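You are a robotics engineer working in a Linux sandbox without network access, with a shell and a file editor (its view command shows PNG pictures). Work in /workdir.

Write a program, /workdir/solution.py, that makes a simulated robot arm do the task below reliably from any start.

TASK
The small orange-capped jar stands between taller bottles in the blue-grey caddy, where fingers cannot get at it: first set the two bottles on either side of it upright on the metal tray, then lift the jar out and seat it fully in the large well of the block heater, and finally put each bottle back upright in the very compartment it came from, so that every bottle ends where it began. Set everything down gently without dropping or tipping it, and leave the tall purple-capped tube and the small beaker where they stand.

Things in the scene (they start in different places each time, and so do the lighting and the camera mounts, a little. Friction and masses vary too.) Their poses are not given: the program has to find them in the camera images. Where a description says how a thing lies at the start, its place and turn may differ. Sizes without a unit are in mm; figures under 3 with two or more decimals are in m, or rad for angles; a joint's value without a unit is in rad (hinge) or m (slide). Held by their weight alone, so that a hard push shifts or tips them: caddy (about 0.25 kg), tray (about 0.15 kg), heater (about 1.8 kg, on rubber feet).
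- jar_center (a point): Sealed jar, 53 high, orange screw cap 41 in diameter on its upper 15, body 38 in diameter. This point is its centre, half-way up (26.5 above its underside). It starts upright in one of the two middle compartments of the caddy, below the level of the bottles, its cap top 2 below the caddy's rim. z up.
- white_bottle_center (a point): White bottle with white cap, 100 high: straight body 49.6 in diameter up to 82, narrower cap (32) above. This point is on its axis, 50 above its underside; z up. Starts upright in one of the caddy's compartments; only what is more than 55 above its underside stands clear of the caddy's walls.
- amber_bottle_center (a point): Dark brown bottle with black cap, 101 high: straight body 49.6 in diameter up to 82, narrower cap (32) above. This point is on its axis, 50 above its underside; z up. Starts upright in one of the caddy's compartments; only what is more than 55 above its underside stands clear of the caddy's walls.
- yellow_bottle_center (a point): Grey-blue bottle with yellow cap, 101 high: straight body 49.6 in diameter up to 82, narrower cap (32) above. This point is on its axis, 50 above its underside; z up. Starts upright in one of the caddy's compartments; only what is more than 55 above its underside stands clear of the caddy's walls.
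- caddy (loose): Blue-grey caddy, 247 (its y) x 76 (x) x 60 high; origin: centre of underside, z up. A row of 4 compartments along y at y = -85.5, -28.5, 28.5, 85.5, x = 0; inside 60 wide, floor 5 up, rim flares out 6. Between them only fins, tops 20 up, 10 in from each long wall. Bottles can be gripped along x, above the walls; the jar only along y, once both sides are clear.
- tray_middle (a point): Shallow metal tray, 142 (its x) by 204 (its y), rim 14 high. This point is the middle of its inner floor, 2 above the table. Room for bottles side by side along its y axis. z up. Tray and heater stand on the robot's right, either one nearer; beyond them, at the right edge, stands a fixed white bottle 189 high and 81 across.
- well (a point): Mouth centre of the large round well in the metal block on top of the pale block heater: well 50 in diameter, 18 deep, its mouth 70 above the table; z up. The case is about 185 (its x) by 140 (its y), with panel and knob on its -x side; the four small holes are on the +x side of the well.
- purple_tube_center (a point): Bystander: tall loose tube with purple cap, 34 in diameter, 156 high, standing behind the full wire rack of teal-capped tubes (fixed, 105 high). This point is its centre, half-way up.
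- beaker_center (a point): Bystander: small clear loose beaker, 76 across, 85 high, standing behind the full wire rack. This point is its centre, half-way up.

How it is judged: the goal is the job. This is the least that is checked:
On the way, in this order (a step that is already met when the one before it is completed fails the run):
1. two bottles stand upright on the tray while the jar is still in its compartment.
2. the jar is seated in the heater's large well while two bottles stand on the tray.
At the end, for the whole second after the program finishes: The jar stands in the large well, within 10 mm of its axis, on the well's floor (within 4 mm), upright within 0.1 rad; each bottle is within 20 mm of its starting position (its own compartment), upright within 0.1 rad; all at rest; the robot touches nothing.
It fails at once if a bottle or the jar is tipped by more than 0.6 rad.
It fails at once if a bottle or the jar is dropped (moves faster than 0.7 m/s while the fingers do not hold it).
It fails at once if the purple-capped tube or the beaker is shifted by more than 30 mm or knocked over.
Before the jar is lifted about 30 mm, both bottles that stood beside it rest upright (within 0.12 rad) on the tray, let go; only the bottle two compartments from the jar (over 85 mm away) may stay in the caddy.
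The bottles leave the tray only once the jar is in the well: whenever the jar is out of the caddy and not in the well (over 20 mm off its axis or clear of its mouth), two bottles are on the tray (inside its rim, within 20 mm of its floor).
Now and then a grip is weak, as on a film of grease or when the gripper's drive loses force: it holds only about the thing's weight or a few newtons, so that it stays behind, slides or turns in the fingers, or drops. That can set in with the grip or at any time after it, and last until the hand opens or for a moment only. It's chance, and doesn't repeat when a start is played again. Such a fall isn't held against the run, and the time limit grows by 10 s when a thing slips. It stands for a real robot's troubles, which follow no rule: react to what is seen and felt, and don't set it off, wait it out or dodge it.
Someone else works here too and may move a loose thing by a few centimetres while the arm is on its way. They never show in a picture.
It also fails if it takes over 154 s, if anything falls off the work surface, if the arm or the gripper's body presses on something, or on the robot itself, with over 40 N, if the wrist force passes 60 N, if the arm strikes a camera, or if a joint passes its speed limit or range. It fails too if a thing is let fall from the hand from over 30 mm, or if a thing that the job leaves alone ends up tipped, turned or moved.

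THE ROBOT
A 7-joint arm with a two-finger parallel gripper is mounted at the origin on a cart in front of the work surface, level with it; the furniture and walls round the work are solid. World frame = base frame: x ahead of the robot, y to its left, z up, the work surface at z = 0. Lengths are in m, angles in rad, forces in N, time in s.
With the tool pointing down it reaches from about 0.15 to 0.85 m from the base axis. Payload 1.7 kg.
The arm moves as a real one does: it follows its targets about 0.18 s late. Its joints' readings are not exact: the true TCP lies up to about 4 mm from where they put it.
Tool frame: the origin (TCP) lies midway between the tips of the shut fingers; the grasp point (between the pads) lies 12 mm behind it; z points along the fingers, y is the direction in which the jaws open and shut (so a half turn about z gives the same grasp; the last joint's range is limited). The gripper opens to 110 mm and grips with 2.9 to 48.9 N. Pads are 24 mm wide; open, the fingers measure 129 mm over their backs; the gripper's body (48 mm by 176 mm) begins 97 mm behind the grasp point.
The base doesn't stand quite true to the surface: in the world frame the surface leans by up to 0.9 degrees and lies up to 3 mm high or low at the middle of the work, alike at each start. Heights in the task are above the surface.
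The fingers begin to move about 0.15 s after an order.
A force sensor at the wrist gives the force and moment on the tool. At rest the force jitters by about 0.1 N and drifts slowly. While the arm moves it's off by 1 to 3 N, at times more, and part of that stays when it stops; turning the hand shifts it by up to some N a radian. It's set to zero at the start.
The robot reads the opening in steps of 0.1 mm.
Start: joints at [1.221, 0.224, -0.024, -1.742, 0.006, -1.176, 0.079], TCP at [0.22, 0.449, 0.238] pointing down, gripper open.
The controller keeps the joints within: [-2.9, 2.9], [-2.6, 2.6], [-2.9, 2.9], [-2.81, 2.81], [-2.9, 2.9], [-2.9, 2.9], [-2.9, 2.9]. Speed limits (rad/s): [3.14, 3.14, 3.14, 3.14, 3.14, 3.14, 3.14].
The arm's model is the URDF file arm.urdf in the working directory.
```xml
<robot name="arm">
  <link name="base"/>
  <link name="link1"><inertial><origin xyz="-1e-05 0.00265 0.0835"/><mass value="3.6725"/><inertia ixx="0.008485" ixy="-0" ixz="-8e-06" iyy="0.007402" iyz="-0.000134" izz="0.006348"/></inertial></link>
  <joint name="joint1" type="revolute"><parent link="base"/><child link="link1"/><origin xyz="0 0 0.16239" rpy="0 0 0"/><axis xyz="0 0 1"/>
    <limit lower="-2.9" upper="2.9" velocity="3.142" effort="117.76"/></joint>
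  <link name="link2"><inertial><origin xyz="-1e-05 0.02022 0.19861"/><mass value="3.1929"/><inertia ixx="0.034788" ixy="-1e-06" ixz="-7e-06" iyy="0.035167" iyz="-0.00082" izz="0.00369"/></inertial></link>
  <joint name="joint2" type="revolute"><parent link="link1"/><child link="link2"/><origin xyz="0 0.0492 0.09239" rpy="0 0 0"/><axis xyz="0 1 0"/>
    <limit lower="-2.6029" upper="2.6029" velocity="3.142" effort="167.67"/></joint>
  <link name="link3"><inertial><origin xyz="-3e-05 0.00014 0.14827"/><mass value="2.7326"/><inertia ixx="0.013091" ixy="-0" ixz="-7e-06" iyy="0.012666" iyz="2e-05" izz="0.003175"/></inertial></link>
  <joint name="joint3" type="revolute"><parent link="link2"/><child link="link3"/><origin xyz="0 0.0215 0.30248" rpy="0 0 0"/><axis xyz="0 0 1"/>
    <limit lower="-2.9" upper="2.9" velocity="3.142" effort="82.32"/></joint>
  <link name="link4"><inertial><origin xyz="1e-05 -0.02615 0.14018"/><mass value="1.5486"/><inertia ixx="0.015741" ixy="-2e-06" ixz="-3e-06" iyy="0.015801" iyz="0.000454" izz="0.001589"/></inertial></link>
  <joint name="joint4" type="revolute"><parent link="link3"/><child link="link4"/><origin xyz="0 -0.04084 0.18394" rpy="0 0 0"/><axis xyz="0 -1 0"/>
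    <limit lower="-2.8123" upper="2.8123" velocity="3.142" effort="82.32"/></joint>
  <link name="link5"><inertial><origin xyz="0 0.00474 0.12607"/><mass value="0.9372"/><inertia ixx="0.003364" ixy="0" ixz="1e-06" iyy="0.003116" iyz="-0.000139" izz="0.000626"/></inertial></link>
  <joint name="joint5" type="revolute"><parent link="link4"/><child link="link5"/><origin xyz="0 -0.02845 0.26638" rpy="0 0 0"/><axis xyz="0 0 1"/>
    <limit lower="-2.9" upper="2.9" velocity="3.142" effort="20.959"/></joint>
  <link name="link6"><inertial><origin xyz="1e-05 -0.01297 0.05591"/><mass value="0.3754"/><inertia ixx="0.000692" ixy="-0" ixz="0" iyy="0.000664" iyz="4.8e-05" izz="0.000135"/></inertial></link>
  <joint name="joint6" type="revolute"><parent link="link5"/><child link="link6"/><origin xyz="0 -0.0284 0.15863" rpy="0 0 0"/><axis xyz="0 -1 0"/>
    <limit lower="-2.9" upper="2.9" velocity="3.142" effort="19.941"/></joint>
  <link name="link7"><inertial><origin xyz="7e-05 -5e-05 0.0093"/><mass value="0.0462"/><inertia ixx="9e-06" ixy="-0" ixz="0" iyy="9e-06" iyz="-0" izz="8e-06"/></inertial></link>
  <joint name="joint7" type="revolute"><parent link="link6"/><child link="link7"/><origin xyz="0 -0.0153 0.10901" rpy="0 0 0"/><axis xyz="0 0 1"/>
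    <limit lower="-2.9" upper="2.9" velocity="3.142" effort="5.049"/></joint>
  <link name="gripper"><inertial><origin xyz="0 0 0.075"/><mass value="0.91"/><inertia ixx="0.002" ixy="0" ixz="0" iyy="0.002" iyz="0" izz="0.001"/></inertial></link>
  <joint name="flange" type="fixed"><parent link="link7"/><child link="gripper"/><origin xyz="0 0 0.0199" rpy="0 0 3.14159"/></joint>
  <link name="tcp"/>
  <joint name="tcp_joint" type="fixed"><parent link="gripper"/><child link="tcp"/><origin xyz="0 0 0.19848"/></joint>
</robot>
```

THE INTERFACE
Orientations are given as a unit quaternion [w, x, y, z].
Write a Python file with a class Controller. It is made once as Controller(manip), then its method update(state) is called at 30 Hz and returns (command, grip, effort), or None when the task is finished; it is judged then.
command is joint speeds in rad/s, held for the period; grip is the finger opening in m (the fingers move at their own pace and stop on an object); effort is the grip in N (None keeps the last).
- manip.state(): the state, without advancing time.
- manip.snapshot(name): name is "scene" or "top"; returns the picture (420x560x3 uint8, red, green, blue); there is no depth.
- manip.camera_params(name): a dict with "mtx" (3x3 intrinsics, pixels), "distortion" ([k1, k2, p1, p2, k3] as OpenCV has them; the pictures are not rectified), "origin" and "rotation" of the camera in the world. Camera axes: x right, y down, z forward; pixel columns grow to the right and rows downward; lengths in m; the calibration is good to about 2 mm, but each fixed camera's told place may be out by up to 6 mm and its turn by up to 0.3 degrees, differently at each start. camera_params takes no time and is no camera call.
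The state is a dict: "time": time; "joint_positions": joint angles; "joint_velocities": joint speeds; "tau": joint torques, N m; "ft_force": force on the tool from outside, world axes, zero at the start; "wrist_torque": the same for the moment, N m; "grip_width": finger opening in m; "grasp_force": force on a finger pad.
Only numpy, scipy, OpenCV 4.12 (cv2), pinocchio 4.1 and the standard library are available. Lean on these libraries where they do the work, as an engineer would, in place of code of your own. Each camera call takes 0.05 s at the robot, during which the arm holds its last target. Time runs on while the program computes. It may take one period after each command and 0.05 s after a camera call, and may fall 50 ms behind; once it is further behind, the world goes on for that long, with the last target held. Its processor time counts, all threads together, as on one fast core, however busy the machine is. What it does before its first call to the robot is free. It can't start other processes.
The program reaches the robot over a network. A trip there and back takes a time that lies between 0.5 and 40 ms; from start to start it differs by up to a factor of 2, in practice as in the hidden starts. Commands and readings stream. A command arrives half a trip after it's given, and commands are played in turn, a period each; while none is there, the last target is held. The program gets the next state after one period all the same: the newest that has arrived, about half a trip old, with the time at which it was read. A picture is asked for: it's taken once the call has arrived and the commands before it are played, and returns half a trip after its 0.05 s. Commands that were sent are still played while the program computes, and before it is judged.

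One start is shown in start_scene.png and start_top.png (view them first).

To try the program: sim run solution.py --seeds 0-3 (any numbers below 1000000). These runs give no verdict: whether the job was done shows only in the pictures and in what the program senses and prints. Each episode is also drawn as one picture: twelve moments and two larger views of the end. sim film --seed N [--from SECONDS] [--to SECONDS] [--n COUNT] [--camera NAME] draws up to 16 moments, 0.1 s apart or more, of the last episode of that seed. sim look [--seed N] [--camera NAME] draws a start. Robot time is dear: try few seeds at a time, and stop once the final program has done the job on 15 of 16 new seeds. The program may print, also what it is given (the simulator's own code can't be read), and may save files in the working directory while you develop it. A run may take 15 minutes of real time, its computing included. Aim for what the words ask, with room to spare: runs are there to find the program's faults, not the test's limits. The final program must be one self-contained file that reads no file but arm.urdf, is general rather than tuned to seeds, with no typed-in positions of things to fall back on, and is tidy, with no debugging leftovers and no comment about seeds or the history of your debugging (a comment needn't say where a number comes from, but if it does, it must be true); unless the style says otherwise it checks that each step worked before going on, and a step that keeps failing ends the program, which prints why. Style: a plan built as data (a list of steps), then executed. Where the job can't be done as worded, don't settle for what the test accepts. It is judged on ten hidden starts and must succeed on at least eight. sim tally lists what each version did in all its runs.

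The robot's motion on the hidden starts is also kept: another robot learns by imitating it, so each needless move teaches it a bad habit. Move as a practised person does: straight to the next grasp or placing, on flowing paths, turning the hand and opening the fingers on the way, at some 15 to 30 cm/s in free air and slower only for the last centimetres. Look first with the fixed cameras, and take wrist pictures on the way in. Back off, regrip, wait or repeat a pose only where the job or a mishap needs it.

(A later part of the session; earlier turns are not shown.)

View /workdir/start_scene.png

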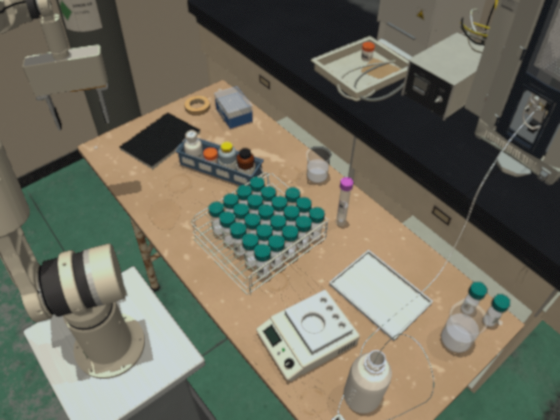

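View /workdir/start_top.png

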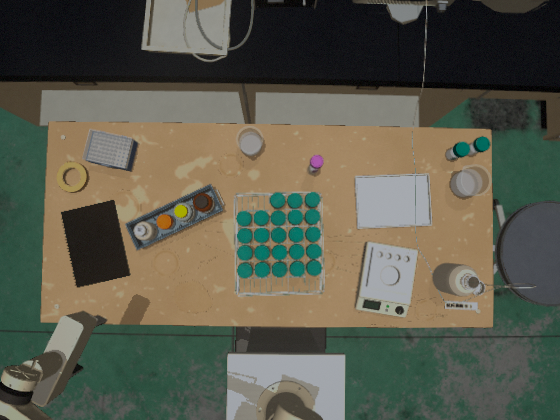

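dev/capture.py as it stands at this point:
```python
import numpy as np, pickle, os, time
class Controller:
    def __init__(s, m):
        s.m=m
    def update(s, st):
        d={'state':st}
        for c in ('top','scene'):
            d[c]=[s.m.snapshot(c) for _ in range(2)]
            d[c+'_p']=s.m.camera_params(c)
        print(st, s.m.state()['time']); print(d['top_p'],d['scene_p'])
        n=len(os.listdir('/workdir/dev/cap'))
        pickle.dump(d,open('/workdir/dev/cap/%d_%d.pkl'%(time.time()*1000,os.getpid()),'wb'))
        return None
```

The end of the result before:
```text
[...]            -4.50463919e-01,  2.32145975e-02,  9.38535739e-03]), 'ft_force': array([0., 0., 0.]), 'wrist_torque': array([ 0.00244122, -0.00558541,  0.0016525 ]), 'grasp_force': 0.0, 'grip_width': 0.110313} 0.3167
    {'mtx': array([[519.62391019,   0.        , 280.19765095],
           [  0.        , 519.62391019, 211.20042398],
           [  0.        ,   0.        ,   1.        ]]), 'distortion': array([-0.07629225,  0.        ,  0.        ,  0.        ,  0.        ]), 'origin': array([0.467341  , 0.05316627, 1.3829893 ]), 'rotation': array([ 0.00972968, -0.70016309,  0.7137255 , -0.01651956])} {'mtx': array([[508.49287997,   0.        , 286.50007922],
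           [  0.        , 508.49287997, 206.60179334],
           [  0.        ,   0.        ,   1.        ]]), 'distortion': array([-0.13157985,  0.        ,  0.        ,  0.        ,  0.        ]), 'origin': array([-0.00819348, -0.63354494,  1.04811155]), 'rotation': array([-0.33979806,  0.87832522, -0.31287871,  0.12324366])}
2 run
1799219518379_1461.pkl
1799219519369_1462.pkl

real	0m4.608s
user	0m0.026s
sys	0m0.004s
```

```bash
cd /workdir; sed -i '/print(st/d' dev/capture.py; sim run dev/capture.py --seeds 2-23 | grep -c ran; cd dev/cap; i=0; for f in $(ls | sort); do mv $f c$i.pkl; i=$((i+1)); done; cd ..; python3 -c "
import cv2,numpy as np,pickle
D=[pickle.load(open(f'cap/c{i}.pkl','rb')) for i in range(24)]
for d in D: print(d['top_p']['origin'].round(3),d['scene_p']['origin'].round(3), np.std(d['top'][0].astype(float)-d['top'][1])/1.414,np.std(d['scene'][0].astype(float)-d['scene'][1])/1.414)
ims=[d['top'][0][105:345,30:520,::-1] for d in D]
cv2.imwrite('m_top.png',np.vstack([np.hstack(ims[i*4:i*4+4]) for i in range(6)]))
d=D[0]
cv2.imwrite('z.png',np.vstack([np.hstack([cv2.resize(d['top'][0][170:270,115:240,::-1],None,fx=7,fy=7,interpolation=cv2.INTER_CUBIC),cv2.resize(d['scene'][0][110:210,160:285,::-1],None,fx=7,fy=7,interpolation=cv2.INTER_CUBIC)]),np.hstack([cv2.resize(d['top'][0][165:325,335:460,::-1],None,fx=7,fy=7,interpolation=cv2.INTER_CUBIC),cv2.resize(d['scene'][0][230:390,250:375,::-1],None,fx=7,fy=7,interpolation=cv2.INTER_CUBIC)])]))
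"
```

View /workdir/dev/m_top.png

View /workdir/dev/z.png

```text
22
[0.468 0.064 1.387] [-0.024 -0.652  1.045] 1.4301890393146068 0.4575845644960722
[0.467 0.053 1.383] [-0.008 -0.634  1.048] 1.5048943923473923 0.4840453350783269
[0.453 0.046 1.412] [-0.029 -0.652  1.054] 1.4449544940324712 0.48786797067176324
[0.469 0.045 1.407] [-0.02  -0.641  1.058] 1.474302513116566 0.4949412906928459
[0.47  0.051 1.38 ] [-0.013 -0.63   1.07 ] 1.5774742629194463 0.4823800850873669
[0.444 0.052 1.409] [-0.017 -0.624  1.047] 1.6002898223202238 0.49694512340164004
[0.452 0.033 1.41 ] [-0.007 -0.624  1.071] 1.6596731386209063 0.46839159039968875
[0.469 0.062 1.38 ] [-0.038 -0.645  1.042] 1.7073884522741094 0.4618133762857732
[0.441 0.047 1.407] [-0.028 -0.62   1.046] 1.539432205044034 0.48872738491803985
[0.443 0.058 1.401] [-0.039 -0.632  1.065] 1.561366107025 0.45305902639225737
[0.456 0.048 1.413] [-0.038 -0.631  1.044] 1.3690708131392735 0.4549909430841255
[0.445 0.05  1.381] [-0.037 -0.628  1.066] 1.4704019334893972 0.509281111025824
[0.448 0.044 1.412] [-0.008 -0.637  1.061] 1.5169751206328819 0.5197024549505778
[0.468 0.038 1.39 ] [-0.02  -0.634  1.047] 1.3740422355494646 0.5012257106376726
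[0.444 0.047 1.381] [-0.019 -0.636  1.044] 1.4038343873451475 0.45381373137476794
[0.447 0.036 1.38 ] [-0.043 -0.639  1.042] 1.4377872469004354 0.5131948982771217
[0.441 0.047 1.412] [-0.028 -0.657  1.063] 1.533196030014211 0.5089443331035427
[0.465 0.06  1.378] [-0.016 -0.645  1.05 ] 1.5864551821538064 0.47830582558620277
[0.438 0.04  1.406] [-0.018 -0.639  1.065] 1.5108410114892374 0.45098050195336514
[0.449 0.042 1.409] [-0.02  -0.657  1.062] 1.4803377702620717 0.5148711314393775
[0.466 0.041 1.417] [-0.028 -0.64   1.081] 1.401546499847931 0.4885020762047304
[0.474 0.058 1.407] [-0.035 -0.645  1.044] 1.477253688200049 0.47195791968095263
[0.47  0.044 1.417] [-0.044 -0.627  1.054] 1.5147021629113753 0.46692082765486914
[0.451 0.052 1.41 ] [-0.028 -0.657  1.051] 1.6222653095913824 0.45511568785797973
```

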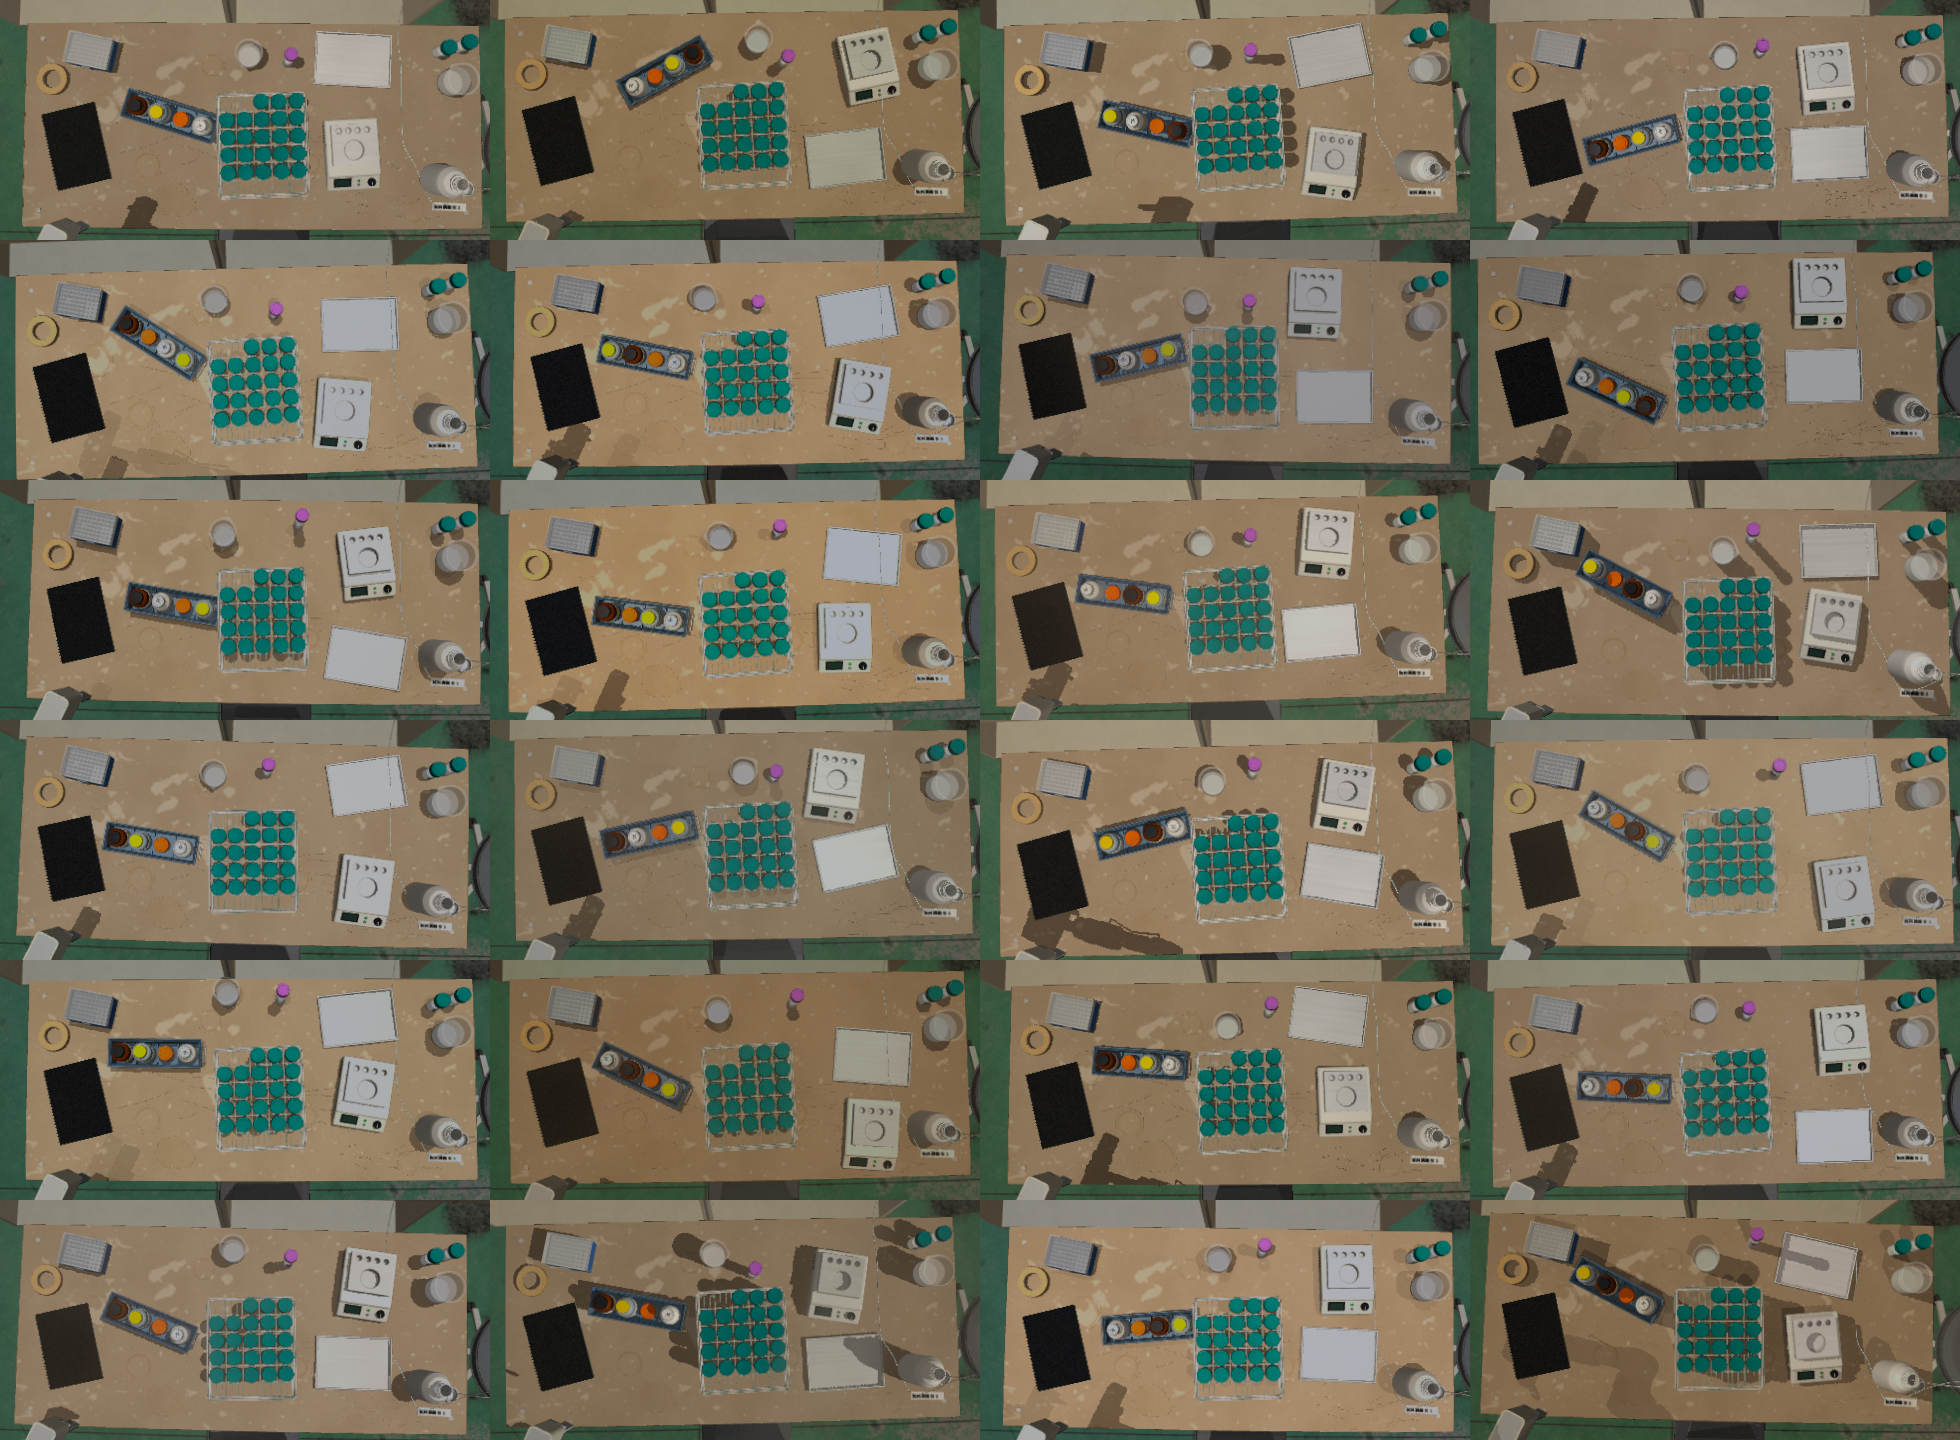

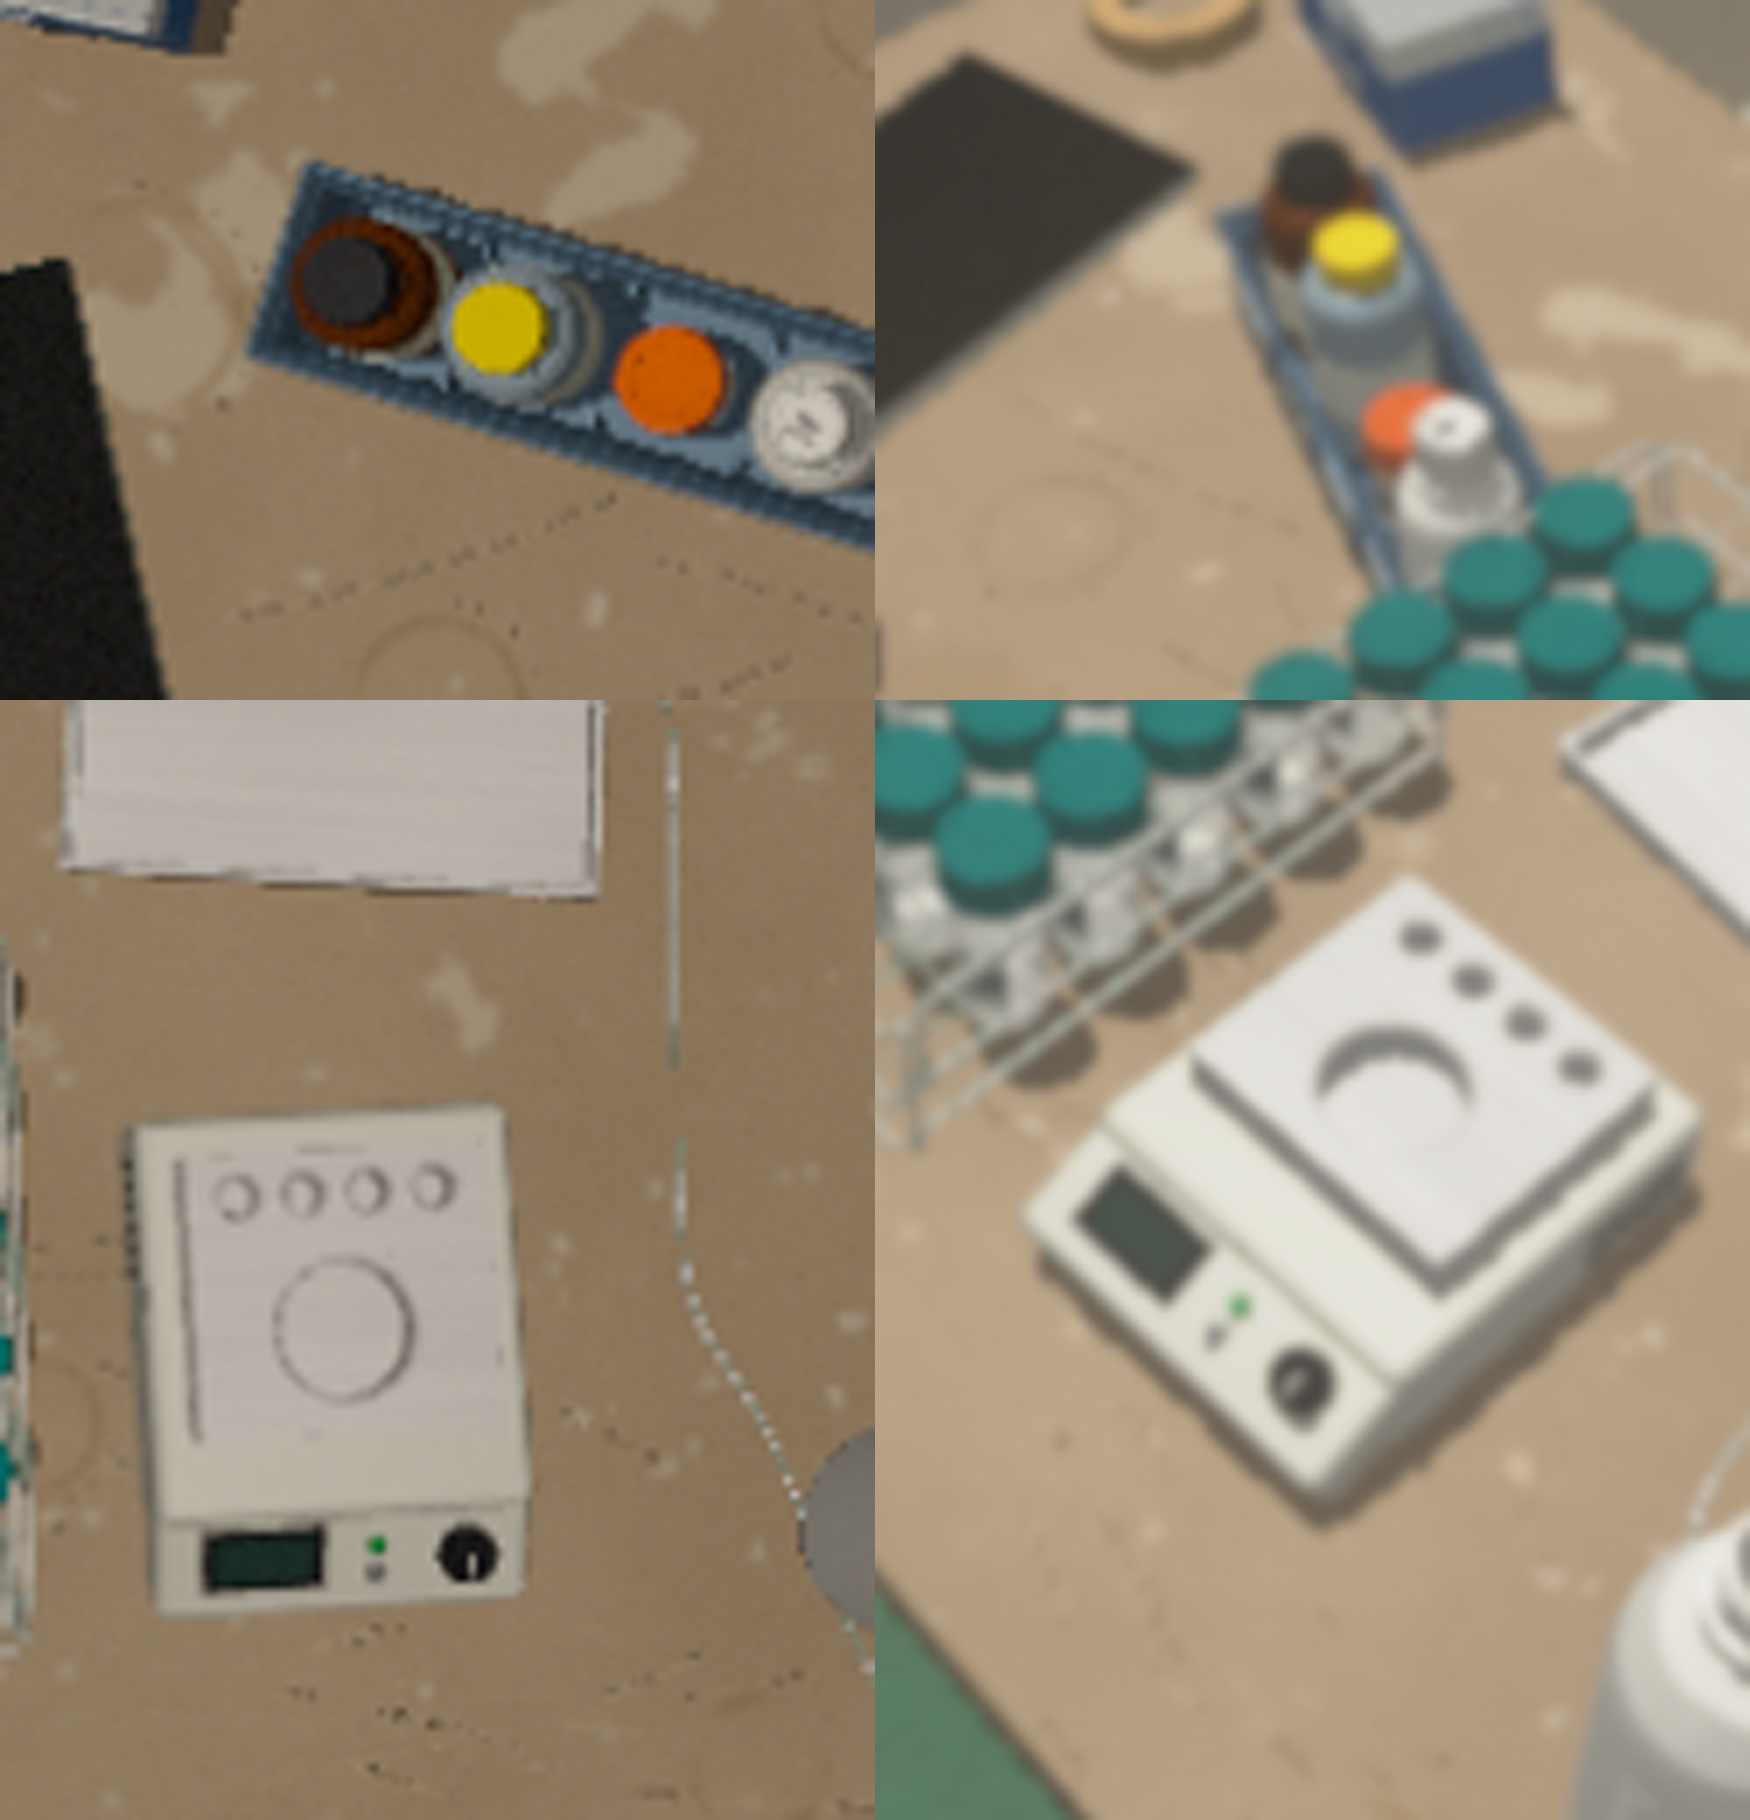

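```bash
cd /workdir/dev; cat > u.py <<'E'
import cv2,numpy as np,pickle
from scipy.spatial.transform import Rotation as Rot
def load(i): return pickle.load(open(f'/workdir/dev/cap/c{i}.pkl','rb'))
class Cam:
    def __init__(s,p):
        s.K=p['mtx'];s.d=p['distortion'];s.o=p['origin'];s.R=Rot.from_quat(p['rotation'],scalar_first=True).as_matrix()
    def proj(s,P):
        c=(np.asarray(P,float)-s.o)@s.R; n=c[...,:2]/c[...,2:]; r2=(n*n).sum(-1,keepdims=True)
        return n*(1+s.d[0]*r2)*s.K[0,0]+s.K[:2,2]
    def back(s,uv,z):
        n=cv2.undistortPoints(np.asarray(uv,float).reshape(-1,1,2),s.K,s.d).reshape(-1,2)
        r=np.c_[n,np.ones(len(n))]@s.R.T
        return s.o+r*((z-s.o[2])/r[:,2:])
    def ortho(s,im,c,half,z,res,yaw=0):
        a=np.arange(half[0],-half[0],-res);b=np.arange(half[1],-half[1],-res)
        X,Y=np.meshgrid(a,b,indexing='ij');cs,sn=np.cos(yaw),np.sin(yaw)
        uv=s.proj(np.stack([c[0]+cs*X-sn*Y,c[1]+sn*X+cs*Y,0*X+z],-1)).astype(np.float32)
        return cv2.remap(im,uv,None,cv2.INTER_CUBIC)
E
python3 -c "
from u import *
rows=[]
for i in (0,21,13):
    d=load(i)
    rows.append(np.hstack([Cam(d[c+'_p']).ortho(d[c][0],(0.45,0.05),(0.35,0.6),0.105,0.00125) for c in ('top','scene')]))
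cv2.imwrite('z.png',np.vstack(rows)[...,::-1])
d=load(0)
cv2.imwrite('z2.png',np.hstack([cv2.resize(d['top'][0][290:420,0:130],None,fx=6,fy=6,interpolation=cv2.INTER_CUBIC),cv2.resize(d['scene'][0][20:150,0:130],None,fx=6,fy=6,interpolation=cv2.INTER_CUBIC)])[...,::-1])
"
```

View /workdir/dev/z.png

View /workdir/dev/z2.png

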